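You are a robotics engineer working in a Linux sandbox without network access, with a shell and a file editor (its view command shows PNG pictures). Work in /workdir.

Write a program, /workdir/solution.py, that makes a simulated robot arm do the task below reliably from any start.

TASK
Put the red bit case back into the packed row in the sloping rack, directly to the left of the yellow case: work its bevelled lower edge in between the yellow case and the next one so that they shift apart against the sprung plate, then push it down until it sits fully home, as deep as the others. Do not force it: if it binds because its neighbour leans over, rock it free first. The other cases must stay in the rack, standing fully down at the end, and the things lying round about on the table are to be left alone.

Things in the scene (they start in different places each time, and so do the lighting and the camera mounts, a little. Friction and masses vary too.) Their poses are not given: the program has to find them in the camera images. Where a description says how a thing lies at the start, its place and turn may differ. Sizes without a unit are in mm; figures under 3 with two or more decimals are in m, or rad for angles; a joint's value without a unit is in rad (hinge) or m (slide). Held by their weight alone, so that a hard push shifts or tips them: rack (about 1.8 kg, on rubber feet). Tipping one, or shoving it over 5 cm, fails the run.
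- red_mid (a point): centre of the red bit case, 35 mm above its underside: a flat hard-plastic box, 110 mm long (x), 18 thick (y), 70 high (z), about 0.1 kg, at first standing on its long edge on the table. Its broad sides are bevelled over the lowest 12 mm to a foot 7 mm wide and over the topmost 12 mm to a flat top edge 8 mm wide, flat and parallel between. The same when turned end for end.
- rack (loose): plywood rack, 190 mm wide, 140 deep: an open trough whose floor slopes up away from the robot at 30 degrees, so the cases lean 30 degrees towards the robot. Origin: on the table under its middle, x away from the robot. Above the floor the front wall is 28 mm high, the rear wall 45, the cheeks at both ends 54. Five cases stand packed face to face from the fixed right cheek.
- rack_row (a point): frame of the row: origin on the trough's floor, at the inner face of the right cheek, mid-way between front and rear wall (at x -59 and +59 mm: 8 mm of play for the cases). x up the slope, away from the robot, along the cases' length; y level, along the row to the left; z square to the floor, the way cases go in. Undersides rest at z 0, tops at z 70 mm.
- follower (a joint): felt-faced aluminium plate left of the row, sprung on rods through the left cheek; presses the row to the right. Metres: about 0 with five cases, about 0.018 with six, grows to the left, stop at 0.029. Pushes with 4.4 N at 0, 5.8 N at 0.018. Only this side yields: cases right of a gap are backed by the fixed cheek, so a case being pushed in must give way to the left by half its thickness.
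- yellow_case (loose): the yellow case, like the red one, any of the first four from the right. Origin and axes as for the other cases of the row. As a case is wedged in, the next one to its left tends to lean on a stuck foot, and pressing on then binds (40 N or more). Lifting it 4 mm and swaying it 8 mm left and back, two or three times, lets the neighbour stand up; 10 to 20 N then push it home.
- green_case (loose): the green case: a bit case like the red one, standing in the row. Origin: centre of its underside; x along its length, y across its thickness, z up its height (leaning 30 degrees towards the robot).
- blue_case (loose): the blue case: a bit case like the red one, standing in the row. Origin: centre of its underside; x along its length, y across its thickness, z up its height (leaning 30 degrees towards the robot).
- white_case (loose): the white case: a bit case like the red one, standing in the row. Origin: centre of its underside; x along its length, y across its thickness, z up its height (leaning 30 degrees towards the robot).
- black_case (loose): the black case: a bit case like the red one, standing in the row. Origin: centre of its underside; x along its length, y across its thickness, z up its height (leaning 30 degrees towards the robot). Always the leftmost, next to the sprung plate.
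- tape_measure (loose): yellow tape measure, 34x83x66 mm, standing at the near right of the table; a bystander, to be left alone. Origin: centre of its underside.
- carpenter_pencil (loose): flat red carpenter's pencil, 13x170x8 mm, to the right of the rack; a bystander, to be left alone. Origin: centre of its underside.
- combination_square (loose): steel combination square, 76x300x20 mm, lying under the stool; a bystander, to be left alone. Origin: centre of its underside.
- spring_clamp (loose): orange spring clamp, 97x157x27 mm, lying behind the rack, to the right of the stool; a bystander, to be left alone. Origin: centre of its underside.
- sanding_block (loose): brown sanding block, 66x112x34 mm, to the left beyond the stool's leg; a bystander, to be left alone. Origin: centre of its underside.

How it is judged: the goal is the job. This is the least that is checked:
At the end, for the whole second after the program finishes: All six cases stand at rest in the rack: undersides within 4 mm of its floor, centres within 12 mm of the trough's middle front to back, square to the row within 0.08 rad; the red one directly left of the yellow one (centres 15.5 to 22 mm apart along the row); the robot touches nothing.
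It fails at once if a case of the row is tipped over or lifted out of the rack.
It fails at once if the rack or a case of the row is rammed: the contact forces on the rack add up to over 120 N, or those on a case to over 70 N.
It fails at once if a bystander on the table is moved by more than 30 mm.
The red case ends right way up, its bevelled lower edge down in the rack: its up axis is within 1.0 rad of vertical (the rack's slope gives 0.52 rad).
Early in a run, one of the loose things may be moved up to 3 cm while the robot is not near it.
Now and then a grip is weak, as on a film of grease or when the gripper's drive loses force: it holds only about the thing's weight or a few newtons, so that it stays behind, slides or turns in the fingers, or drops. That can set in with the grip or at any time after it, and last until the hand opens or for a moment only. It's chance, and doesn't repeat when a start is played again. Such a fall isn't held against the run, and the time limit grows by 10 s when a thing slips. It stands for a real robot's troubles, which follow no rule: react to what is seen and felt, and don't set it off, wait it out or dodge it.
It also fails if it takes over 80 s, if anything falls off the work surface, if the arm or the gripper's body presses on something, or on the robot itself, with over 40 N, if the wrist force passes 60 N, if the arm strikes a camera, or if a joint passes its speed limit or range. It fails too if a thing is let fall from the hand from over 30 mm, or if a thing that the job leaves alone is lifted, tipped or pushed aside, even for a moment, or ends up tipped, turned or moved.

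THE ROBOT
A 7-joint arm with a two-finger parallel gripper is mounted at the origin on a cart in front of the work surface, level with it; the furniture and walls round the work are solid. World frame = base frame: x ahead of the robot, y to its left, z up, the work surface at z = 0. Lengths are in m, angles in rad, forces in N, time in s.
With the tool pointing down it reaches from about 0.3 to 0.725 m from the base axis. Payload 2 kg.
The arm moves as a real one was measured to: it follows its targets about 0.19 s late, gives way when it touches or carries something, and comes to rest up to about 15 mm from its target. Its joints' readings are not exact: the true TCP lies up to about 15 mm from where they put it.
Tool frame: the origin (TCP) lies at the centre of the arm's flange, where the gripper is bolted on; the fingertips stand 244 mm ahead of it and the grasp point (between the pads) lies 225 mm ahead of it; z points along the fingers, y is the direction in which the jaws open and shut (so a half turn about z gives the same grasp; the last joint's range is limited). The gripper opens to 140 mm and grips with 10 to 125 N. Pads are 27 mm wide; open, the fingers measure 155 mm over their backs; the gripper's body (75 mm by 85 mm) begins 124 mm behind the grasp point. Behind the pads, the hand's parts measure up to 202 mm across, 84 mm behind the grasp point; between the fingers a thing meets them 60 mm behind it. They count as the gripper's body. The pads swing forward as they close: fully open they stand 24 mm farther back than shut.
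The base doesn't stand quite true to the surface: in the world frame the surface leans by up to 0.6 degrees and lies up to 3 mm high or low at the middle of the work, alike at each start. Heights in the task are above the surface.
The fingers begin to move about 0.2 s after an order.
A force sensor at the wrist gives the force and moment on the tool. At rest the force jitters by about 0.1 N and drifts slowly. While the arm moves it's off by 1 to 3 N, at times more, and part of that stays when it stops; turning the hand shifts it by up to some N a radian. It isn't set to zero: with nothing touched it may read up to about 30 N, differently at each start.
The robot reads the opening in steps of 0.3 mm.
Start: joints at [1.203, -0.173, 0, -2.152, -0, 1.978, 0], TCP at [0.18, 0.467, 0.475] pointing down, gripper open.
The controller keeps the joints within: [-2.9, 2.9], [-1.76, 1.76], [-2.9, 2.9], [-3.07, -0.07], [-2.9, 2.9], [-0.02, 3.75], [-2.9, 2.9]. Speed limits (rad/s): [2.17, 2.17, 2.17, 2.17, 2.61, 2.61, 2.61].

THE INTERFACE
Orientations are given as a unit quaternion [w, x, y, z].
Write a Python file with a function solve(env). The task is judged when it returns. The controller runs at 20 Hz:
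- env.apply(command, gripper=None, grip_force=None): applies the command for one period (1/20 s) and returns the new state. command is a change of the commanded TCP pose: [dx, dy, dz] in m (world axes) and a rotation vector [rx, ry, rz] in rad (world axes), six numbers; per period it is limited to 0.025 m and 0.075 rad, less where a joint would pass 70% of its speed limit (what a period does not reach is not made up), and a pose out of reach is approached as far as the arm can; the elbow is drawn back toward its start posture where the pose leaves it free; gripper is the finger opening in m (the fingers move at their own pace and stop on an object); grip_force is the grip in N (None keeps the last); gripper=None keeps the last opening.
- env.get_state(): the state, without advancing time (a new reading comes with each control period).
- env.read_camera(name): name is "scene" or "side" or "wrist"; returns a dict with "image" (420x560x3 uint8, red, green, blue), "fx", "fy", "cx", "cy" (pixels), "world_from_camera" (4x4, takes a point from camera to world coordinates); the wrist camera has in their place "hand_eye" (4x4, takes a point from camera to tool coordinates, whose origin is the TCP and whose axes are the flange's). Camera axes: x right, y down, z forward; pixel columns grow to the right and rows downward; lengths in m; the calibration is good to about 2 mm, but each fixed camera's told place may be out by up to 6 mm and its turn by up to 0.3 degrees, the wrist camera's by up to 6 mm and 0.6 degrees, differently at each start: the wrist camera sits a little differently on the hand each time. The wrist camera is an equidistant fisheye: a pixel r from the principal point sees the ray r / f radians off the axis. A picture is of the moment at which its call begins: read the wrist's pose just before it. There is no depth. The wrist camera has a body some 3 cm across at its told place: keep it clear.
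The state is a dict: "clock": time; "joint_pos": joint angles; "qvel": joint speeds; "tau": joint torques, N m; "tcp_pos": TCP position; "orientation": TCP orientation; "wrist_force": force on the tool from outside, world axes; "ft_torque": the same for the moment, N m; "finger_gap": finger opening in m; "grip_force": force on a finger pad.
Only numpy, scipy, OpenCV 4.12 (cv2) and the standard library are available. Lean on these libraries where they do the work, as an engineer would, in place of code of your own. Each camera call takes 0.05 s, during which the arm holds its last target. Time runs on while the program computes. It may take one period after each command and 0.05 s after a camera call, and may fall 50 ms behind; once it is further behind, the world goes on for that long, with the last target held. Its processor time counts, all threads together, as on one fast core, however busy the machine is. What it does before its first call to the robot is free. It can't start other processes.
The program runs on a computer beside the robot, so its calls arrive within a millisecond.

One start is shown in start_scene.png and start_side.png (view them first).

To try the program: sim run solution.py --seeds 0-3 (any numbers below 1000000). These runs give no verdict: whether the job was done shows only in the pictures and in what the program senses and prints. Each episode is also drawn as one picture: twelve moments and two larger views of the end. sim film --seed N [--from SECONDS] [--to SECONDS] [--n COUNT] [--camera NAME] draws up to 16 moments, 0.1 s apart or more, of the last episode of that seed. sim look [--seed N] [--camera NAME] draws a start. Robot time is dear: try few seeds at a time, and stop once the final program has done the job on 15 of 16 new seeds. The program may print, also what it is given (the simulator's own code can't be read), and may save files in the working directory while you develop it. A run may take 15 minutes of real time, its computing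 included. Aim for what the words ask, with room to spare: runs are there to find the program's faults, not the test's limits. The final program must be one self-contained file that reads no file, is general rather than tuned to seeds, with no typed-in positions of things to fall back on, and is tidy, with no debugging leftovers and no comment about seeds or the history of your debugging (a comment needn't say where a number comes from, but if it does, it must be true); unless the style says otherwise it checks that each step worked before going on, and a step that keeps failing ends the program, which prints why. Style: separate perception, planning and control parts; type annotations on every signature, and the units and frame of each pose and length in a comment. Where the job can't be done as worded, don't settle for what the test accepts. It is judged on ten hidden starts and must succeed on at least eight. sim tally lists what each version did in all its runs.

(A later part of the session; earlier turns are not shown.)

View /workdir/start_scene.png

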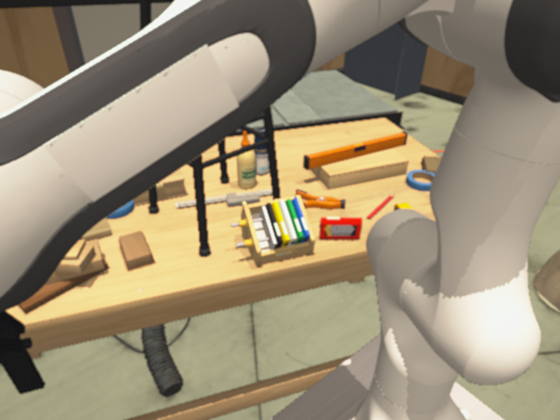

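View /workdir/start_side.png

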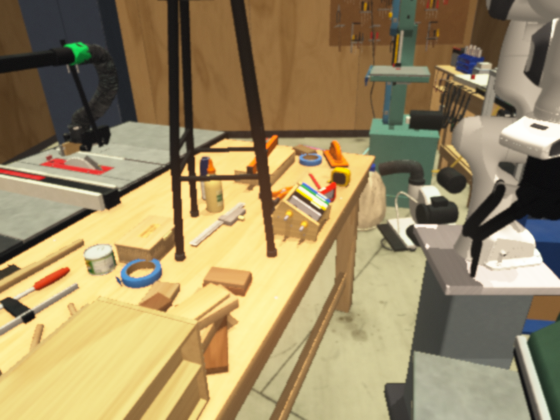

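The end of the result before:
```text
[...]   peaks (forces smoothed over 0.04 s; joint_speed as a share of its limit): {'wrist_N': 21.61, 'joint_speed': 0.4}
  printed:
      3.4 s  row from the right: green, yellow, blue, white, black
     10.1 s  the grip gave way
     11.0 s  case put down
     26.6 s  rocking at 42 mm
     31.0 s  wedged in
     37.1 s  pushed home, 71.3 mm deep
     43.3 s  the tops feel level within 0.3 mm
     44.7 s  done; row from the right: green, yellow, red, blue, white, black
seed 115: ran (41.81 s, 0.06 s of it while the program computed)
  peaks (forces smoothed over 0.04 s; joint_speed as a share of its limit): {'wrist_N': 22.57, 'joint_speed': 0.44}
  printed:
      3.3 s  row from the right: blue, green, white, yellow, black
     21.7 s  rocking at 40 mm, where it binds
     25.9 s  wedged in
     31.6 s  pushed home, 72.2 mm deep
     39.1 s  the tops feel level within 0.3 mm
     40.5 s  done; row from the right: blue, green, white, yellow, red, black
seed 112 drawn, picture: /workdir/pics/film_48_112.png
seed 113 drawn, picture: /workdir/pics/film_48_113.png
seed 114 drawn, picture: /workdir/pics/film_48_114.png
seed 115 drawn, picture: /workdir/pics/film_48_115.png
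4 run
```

```bash
cd /workdir; sim run solution.py --seeds 116-119
```

View /workdir/pics/film_48_113.png

```text
seed 116: ran (49.95 s, 0.05 s of it while the program computed)
  peaks (forces smoothed over 0.04 s; joint_speed as a share of its limit): {'wrist_N': 23.93, 'joint_speed': 0.32}
  printed:
      3.0 s  row from the right: green, white, yellow, blue, black
     22.8 s  rocking at 38 mm, where it binds
     27.1 s  wedged in
     31.8 s  it binds at 55 mm: rocking it again
     41.5 s  pushed home, 70.5 mm deep
     47.2 s  the tops feel level within 0.3 mm
     48.5 s  done; row from the right: green, white, yellow, red, blue, black
seed 117: ran (47.85 s, 0.05 s of it while the program computed)
  peaks (forces smoothed over 0.04 s; joint_speed as a share of its limit): {'wrist_N': 22.7, 'joint_speed': 0.4}
  printed:
      3.1 s  row from the right: white, blue, yellow, green, black
     11.3 s  the grip gave way
     12.7 s  case put down
     28.9 s  rocking at 39 mm, where it binds
     33.1 s  wedged in
     38.8 s  pushed home, 70.0 mm deep
     45.1 s  the tops feel level within 0.4 mm
     46.5 s  done; row from the right: white, blue, yellow, red, green, black
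seed 118: ran (44.53 s, 1.28 s of it while the program computed)
  peaks (forces smoothed over 0.04 s; joint_speed as a share of its limit): {'wrist_N': 22.07, 'joint_speed': 0.41}
  printed:
      2.9 s  row from the right: white, blue, green, yellow, black
     23.9 s  rocking at 41 mm
     30.0 s  wedged in
     35.9 s  pushed home, 72.7 mm deep
     41.8 s  the tops feel level within 0.2 mm
     43.2 s  done; row from the right: white, blue, green, yellow, red, black
seed 119: ran (39.25 s)
  peaks (forces smoothed over 0.04 s; joint_speed as a share of its limit): {'wrist_N': 21.41, 'joint_speed': 0.37}
  printed:
      3.0 s  row from the right: blue, yellow, white, green, black
     21.4 s  rocking at 42 mm
     25.4 s  wedged in
     30.9 s  pushed home, 69.7 mm deep
     36.5 s  the tops feel level within 0.3 mm
     37.9 s  done; row from the right: blue, yellow, red, white, green, black
seed 116 drawn, picture: /workdir/pics/film_52_116.png
seed 117 drawn, picture: /workdir/pics/film_52_117.png
seed 118 drawn, picture: /workdir/pics/film_52_118.png
seed 119 drawn, picture: /workdir/pics/film_52_119.png
4 run
```

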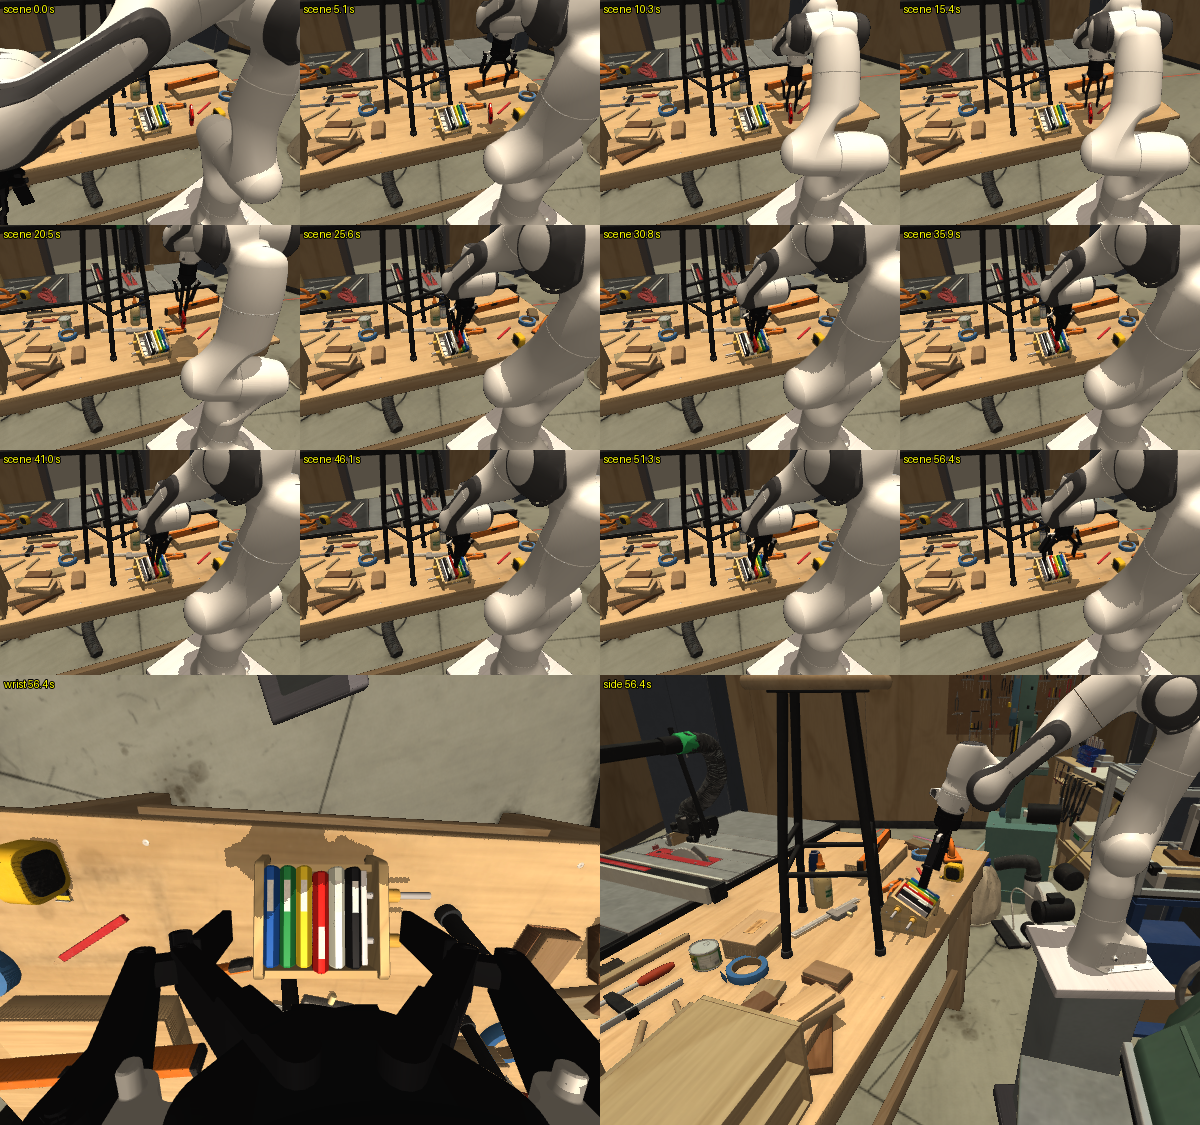

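```bash
cd /workdir; sim run solution.py --seeds 120-123
```

```text
seed 120: ran (43.45 s, 0.05 s of it while the program computed)
  peaks (forces smoothed over 0.04 s; joint_speed as a share of its limit): {'wrist_N': 22.5, 'joint_speed': 0.38}
  printed:
      3.2 s  row from the right: blue, white, yellow, green, black
     24.2 s  rocking at 38 mm, where it binds
     28.6 s  wedged in
     34.2 s  pushed home, 70.4 mm deep
     40.8 s  the tops feel level within 0.3 mm
     42.1 s  done; row from the right: blue, white, yellow, red, green, black
seed 121: ran (41.05 s, 0.05 s of it while the program computed)
  peaks (forces smoothed over 0.04 s; joint_speed as a share of its limit): {'wrist_N': 21.41, 'joint_speed': 0.44}
  printed:
      3.4 s  row from the right: white, green, blue, yellow, black
     21.7 s  rocking at 41 mm
     25.8 s  wedged in
     31.6 s  pushed home, 71.2 mm deep
     38.4 s  the tops feel level within 0.4 mm
     39.7 s  done; row from the right: white, green, blue, yellow, red, black
seed 122: ran (38.4 s, 0.05 s of it while the program computed)
  peaks (forces smoothed over 0.04 s; joint_speed as a share of its limit): {'wrist_N': 23.19, 'joint_speed': 0.44}
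  printed:
      3.2 s  row from the right: white, green, yellow, blue, black
     19.4 s  rocking at 39 mm, where it binds
     23.5 s  wedged in
     29.1 s  pushed home, 71.0 mm deep
     35.7 s  the tops feel level within 0.2 mm
     37.0 s  done; row from the right: white, green, yellow, red, blue, black
seed 123: ran (38.3 s, 0.05 s of it while the program computed)
  peaks (forces smoothed over 0.04 s; joint_speed as a share of its limit): {'wrist_N': 20.88, 'joint_speed': 0.32}
  printed:
      3.0 s  row from the right: white, yellow, blue, green, black
     20.4 s  rocking at 42 mm
     24.6 s  wedged in
     30.2 s  pushed home, 69.7 mm deep
     35.6 s  the tops feel level within 0.3 mm
     37.0 s  done; row from the right: white, yellow, red, blue, green, black
seed 120 drawn, picture: /workdir/pics/film_56_120.png
seed 121 drawn, picture: /workdir/pics/film_56_121.png
seed 122 drawn, picture: /workdir/pics/film_56_122.png
seed 123 drawn, picture: /workdir/pics/film_56_123.png
4 run
```

```bash
cd /workdir; sim run solution.py --seeds 124-127; sim tally
```

```text
seed 124: ran (41.11 s, 0.06 s of it while the program computed)
  peaks (forces smoothed over 0.04 s; joint_speed as a share of its limit): {'wrist_N': 21.76, 'joint_speed': 0.36}
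  printed:
      3.3 s  row from the right: yellow, white, blue, green, black
     22.7 s  rocking at 40 mm
     26.8 s  wedged in
     32.2 s  pushed home, 69.8 mm deep
     38.4 s  the tops feel level within 0.4 mm
     39.8 s  done; row from the right: yellow, red, white, blue, green, black
seed 125: ran (40.21 s, 0.06 s of it while the program computed)
  peaks (forces smoothed over 0.04 s; joint_speed as a share of its limit): {'wrist_N': 21.71, 'joint_speed': 0.41}
  printed:
      3.1 s  row from the right: blue, white, yellow, green, black
     22.4 s  rocking at 42 mm
     26.3 s  wedged in
     32.0 s  pushed home, 69.9 mm deep
     37.5 s  the tops feel level within 0.2 mm
     38.9 s  done; row from the right: blue, white, yellow, red, green, black
seed 126: ran (38.2 s, 0.05 s of it while the program computed)
  peaks (forces smoothed over 0.04 s; joint_speed as a share of its limit): {'wrist_N': 24.12, 'joint_speed': 0.43}
  printed:
      3.0 s  row from the right: blue, yellow, white, green, black
     19.9 s  rocking at 39 mm, where it binds
     24.2 s  wedged in
     30.1 s  pushed home, 70.7 mm deep
     35.5 s  the tops feel level within 0.3 mm
     36.9 s  done; row from the right: blue, yellow, red, white, green, black
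seed 127: ran (42.92 s, 0.07 s of it while the program computed)
  peaks (forces smoothed over 0.04 s; joint_speed as a share of its limit): {'wrist_N': 22.89, 'joint_speed': 0.42}
  printed:
      3.2 s  row from the right: blue, yellow, green, white, black
     23.4 s  rocking at 38 mm, where it binds
     28.0 s  wedged in
     34.0 s  pushed home, 70.4 mm deep
     40.2 s  the tops feel level within 0.2 mm
     41.6 s  done; row from the right: blue, yellow, red, green, white, black
seed 124 drawn, picture: /workdir/pics/film_60_124.png
seed 125 drawn, picture: /workdir/pics/film_60_125.png
seed 126 drawn, picture: /workdir/pics/film_60_126.png
seed 127 drawn, picture: /workdir/pics/film_60_127.png
4 run
versions 1-15: 21 runs
version 16, f_b.py: 1 runs, on seeds 12; peak wrist force 23 N, highest fall 0 mm, largest shift of a thing to be left alone 0 mm
version 17, dev.py: 1 runs, on seeds 24; peak wrist force 2 N, highest fall 0 mm, largest shift of a thing to be left alone 0 mm
version 18, dev.py: 1 runs, on seeds 24; peak wrist force 20 N, highest fall 0 mm, largest shift of a thing to be left alone 0 mm
version 19, f_e.py: 1 runs, on seeds 35; peak wrist force 23 N, highest fall 0 mm, largest shift of a thing to be left alone 0 mm
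version 20, f_g.py: 1 runs, on seeds 20; peak wrist force 21 N, highest fall 0 mm, largest shift of a thing to be left alone 0 mm
version 21, f_h.py: 1 runs, on seeds 18; peak wrist force 23 N, highest fall 0 mm, largest shift of a thing to be left alone 0 mm
version 22, f_i.py: 1 runs, on seeds 18; peak wrist force 23 N, highest fall 0 mm, largest shift of a thing to be left alone 0 mm
version 23, f_j.py: 1 runs, on seeds 21; peak wrist force 21 N, highest fall 0 mm, largest shift of a thing to be left alone 0 mm
version 24, solution.py: 12 runs, on seeds 100-111; peak wrist force 25 N, highest fall 1 mm, largest shift of a thing to be left alone 0 mm
version 25, dev.py: 1 runs, on seeds 111; peak wrist force 22 N, highest fall 0 mm, largest shift of a thing to be left alone 0 mm
version 26, dev.py: 2 runs, on seeds 104,111; peak wrist force 24 N, highest fall 0 mm, largest shift of a thing to be left alone 0 mm
version 27, solution.py as it stands: 16 runs, on seeds 112-127; peak wrist force 24 N, highest fall 0 mm, largest shift of a thing to be left alone 0 mm
```

```bash
cd /workdir; python3 - <<'E'
import cv2,glob,numpy as np
T=[]
for s in range(112,128):
    im=cv2.imread(sorted(glob.glob(f'pics/film_*_{s}.png'))[-1])
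    c=cv2.resize(im[835:1005,225:425],(400,340),interpolation=cv2.INTER_CUBIC);cv2.putText(c,str(s),(5,25),0,.8,(255,255,255),2);T.append(c)
cv2.imwrite('d/m.png',np.vstack([np.hstack(T[i:i+4]) for i in range(0,16,4)]))
a=[cv2.imread(sorted(glob.glob(f'pics/film_*_{s}.png'))[-1]) for s in (10,11)]
cv2.imwrite('d/n.png',np.vstack([np.hstack([cv2.resize(im[y+60:y+170,x+130:x+290],(480,330),interpolation=cv2.INTER_CUBIC) for y,x in ((0,0),(0,300),(225,0),(450,900))]) for im in a]))
E
ls pics/film_*_1[01].png; md5sum solution.py; grep -n -i "dbg\|seed\|open(" solution.py; wc -l solution.py
```

View /workdir/d/m.png

View /workdir/d/n.png

```text
pics/film_19_10.png
pics/film_19_11.png
4ede42d5508e5bc63c0c3fffcfc81f1e  solution.py
1165 solution.py
```

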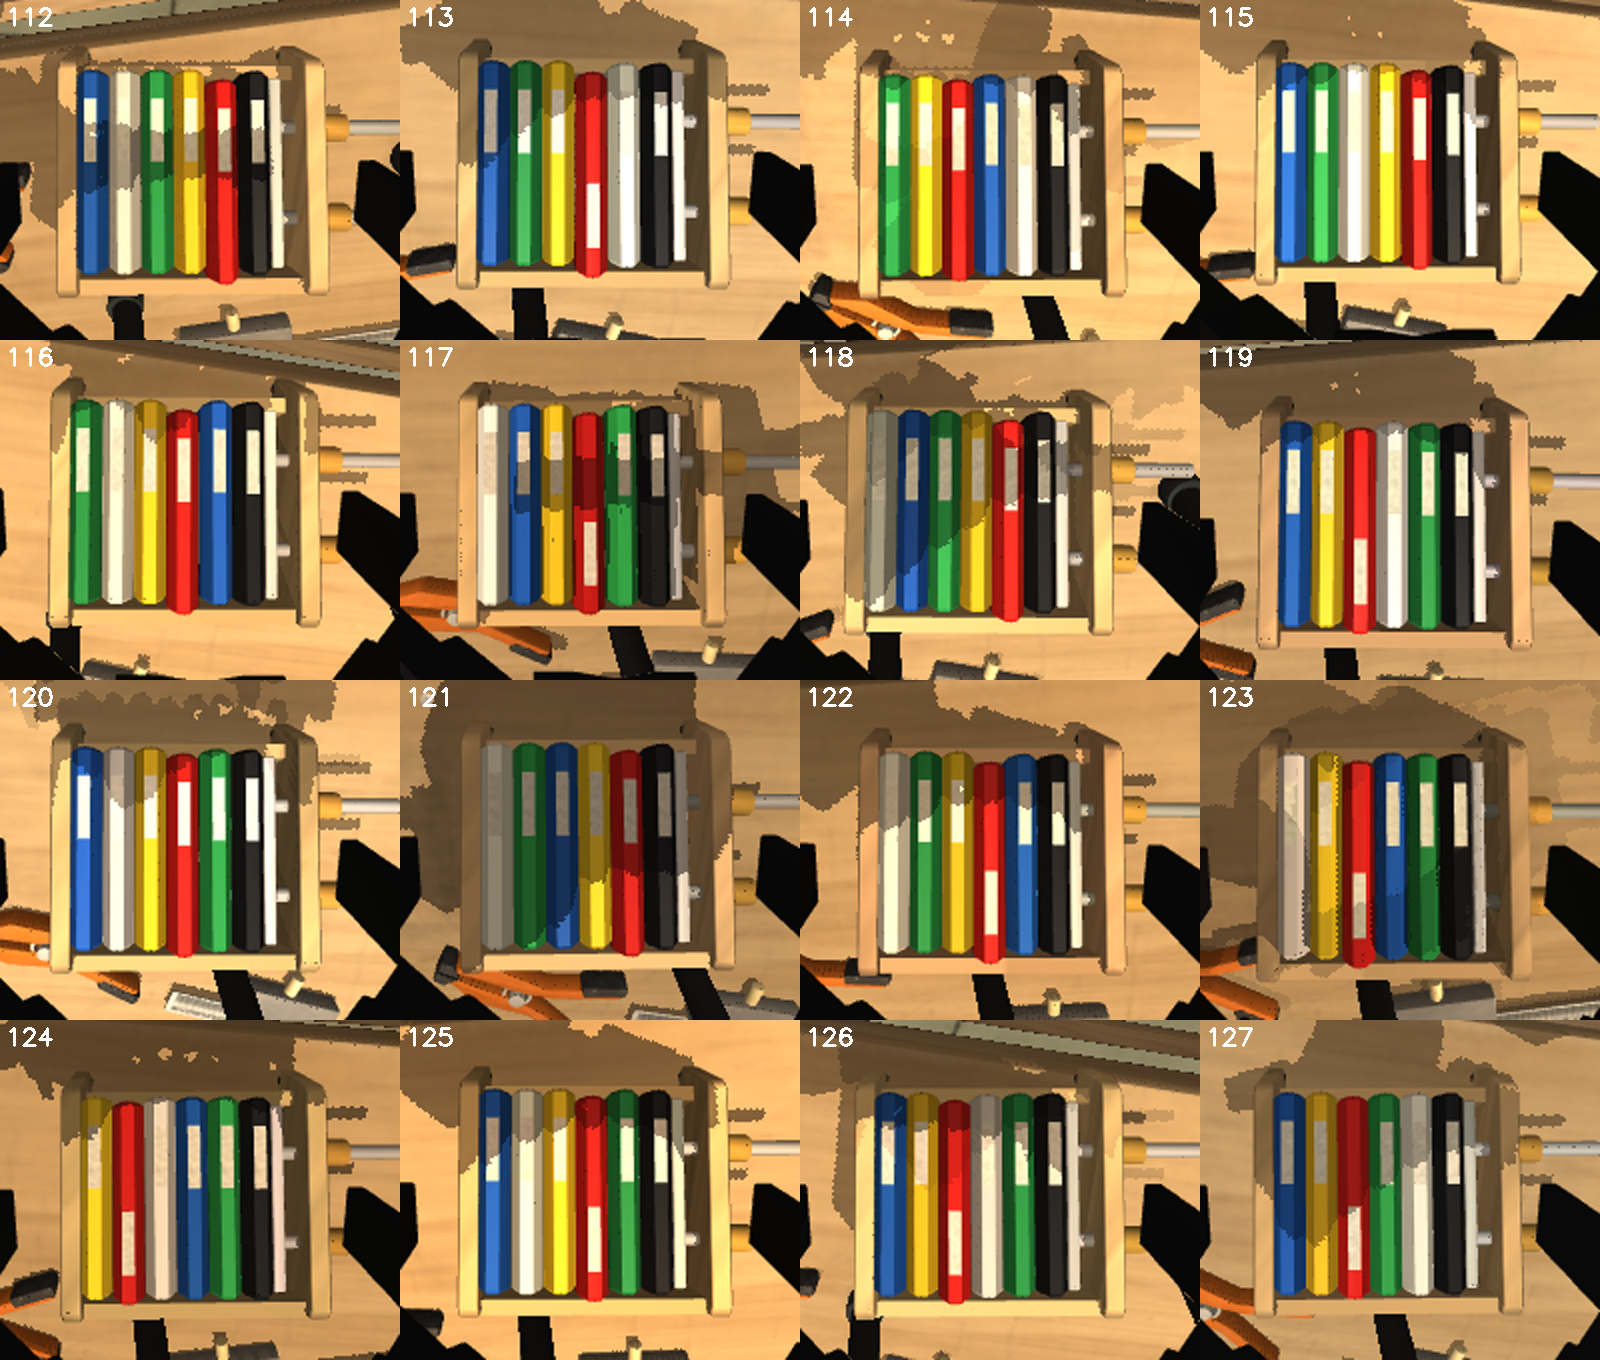

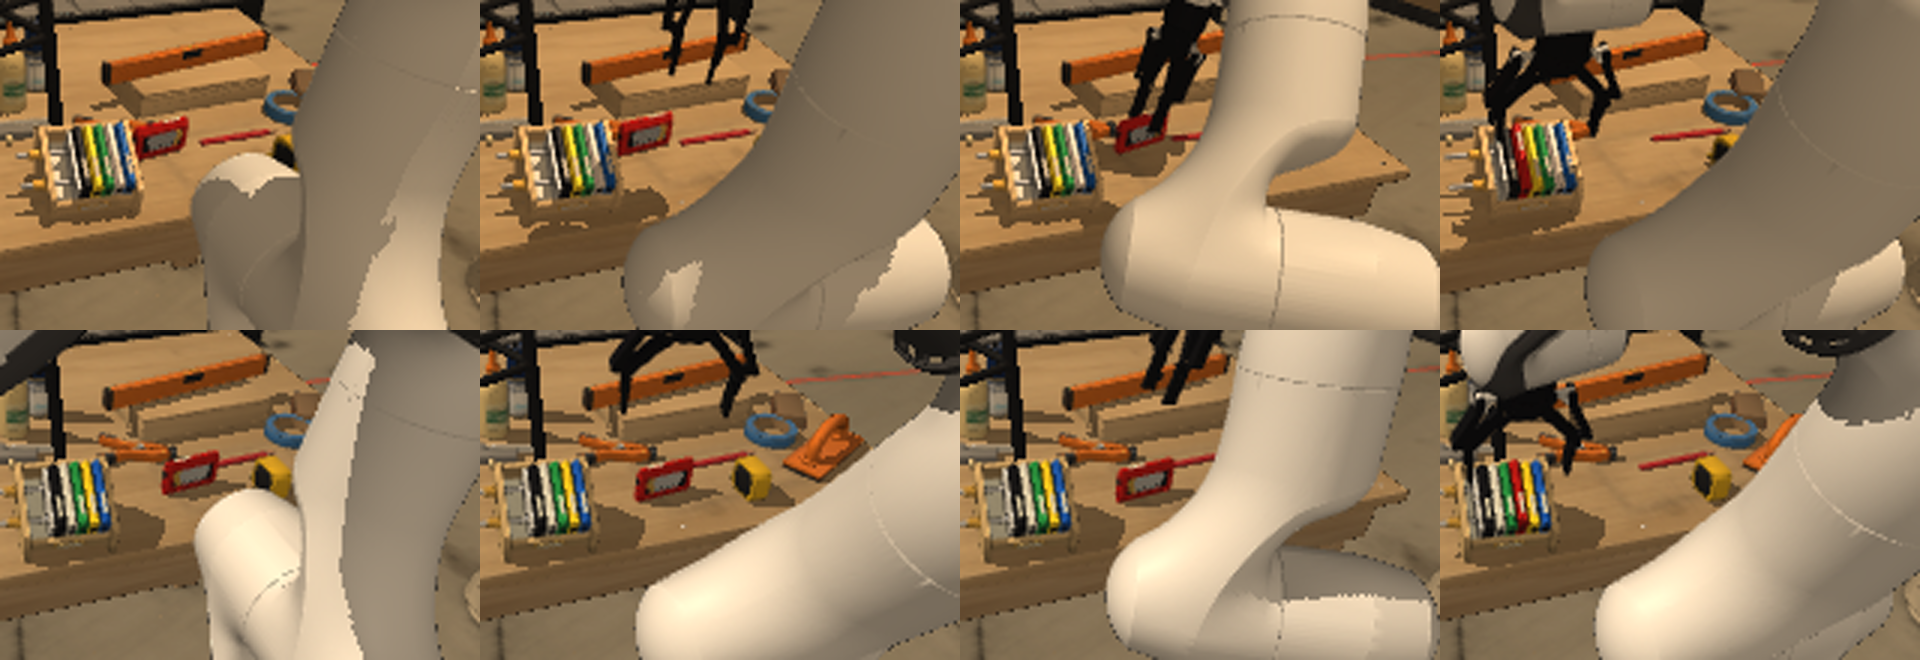

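```bash
cd /workdir; sim film --seed 10 --from 11 --to 17 --n 16 --camera wrist; sim film --seed 10 --from 17 --to 32 --n 16 --camera wrist
```

```text
picture: /workdir/pics/part_2_10.png
picture: /workdir/pics/part_3_10.png
```

View /workdir/pics/part_2_10.png

View /workdir/pics/part_3_10.png

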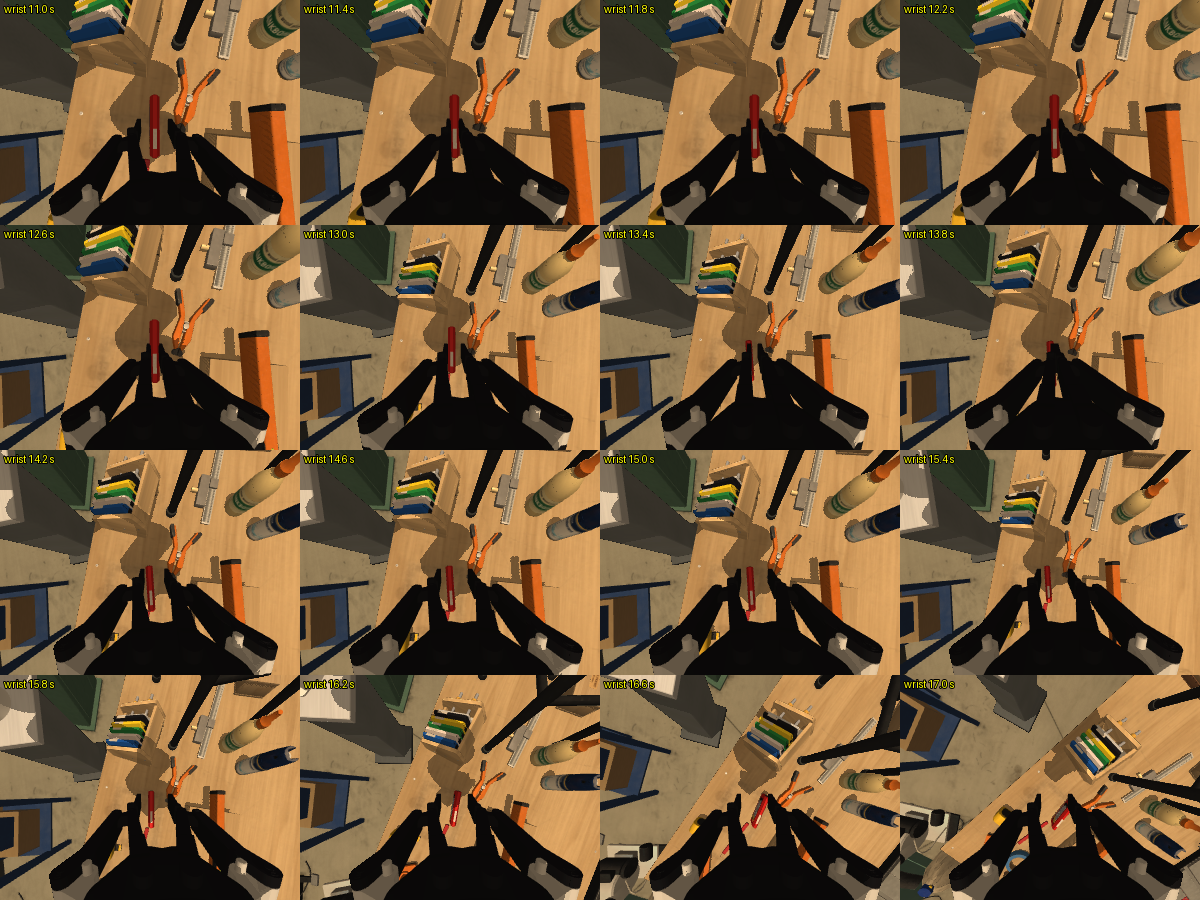

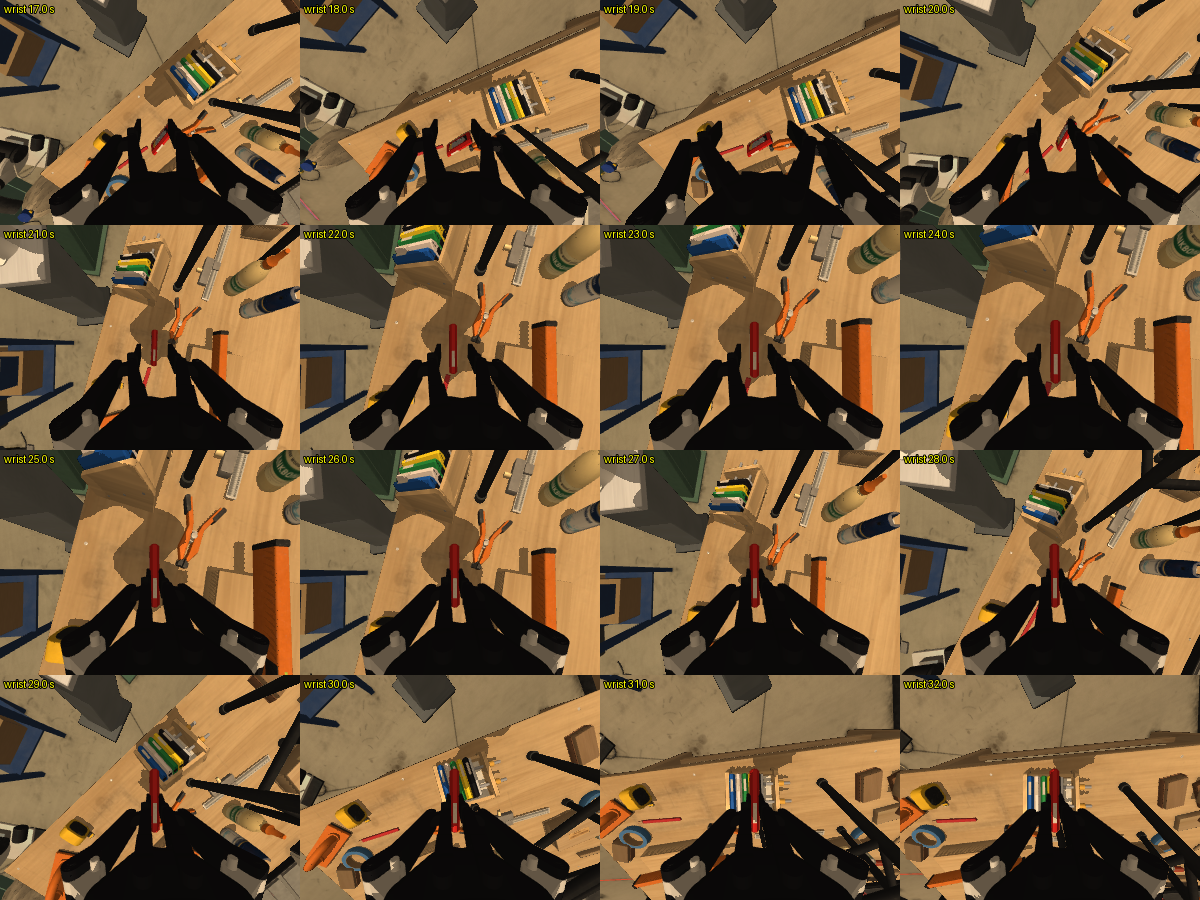

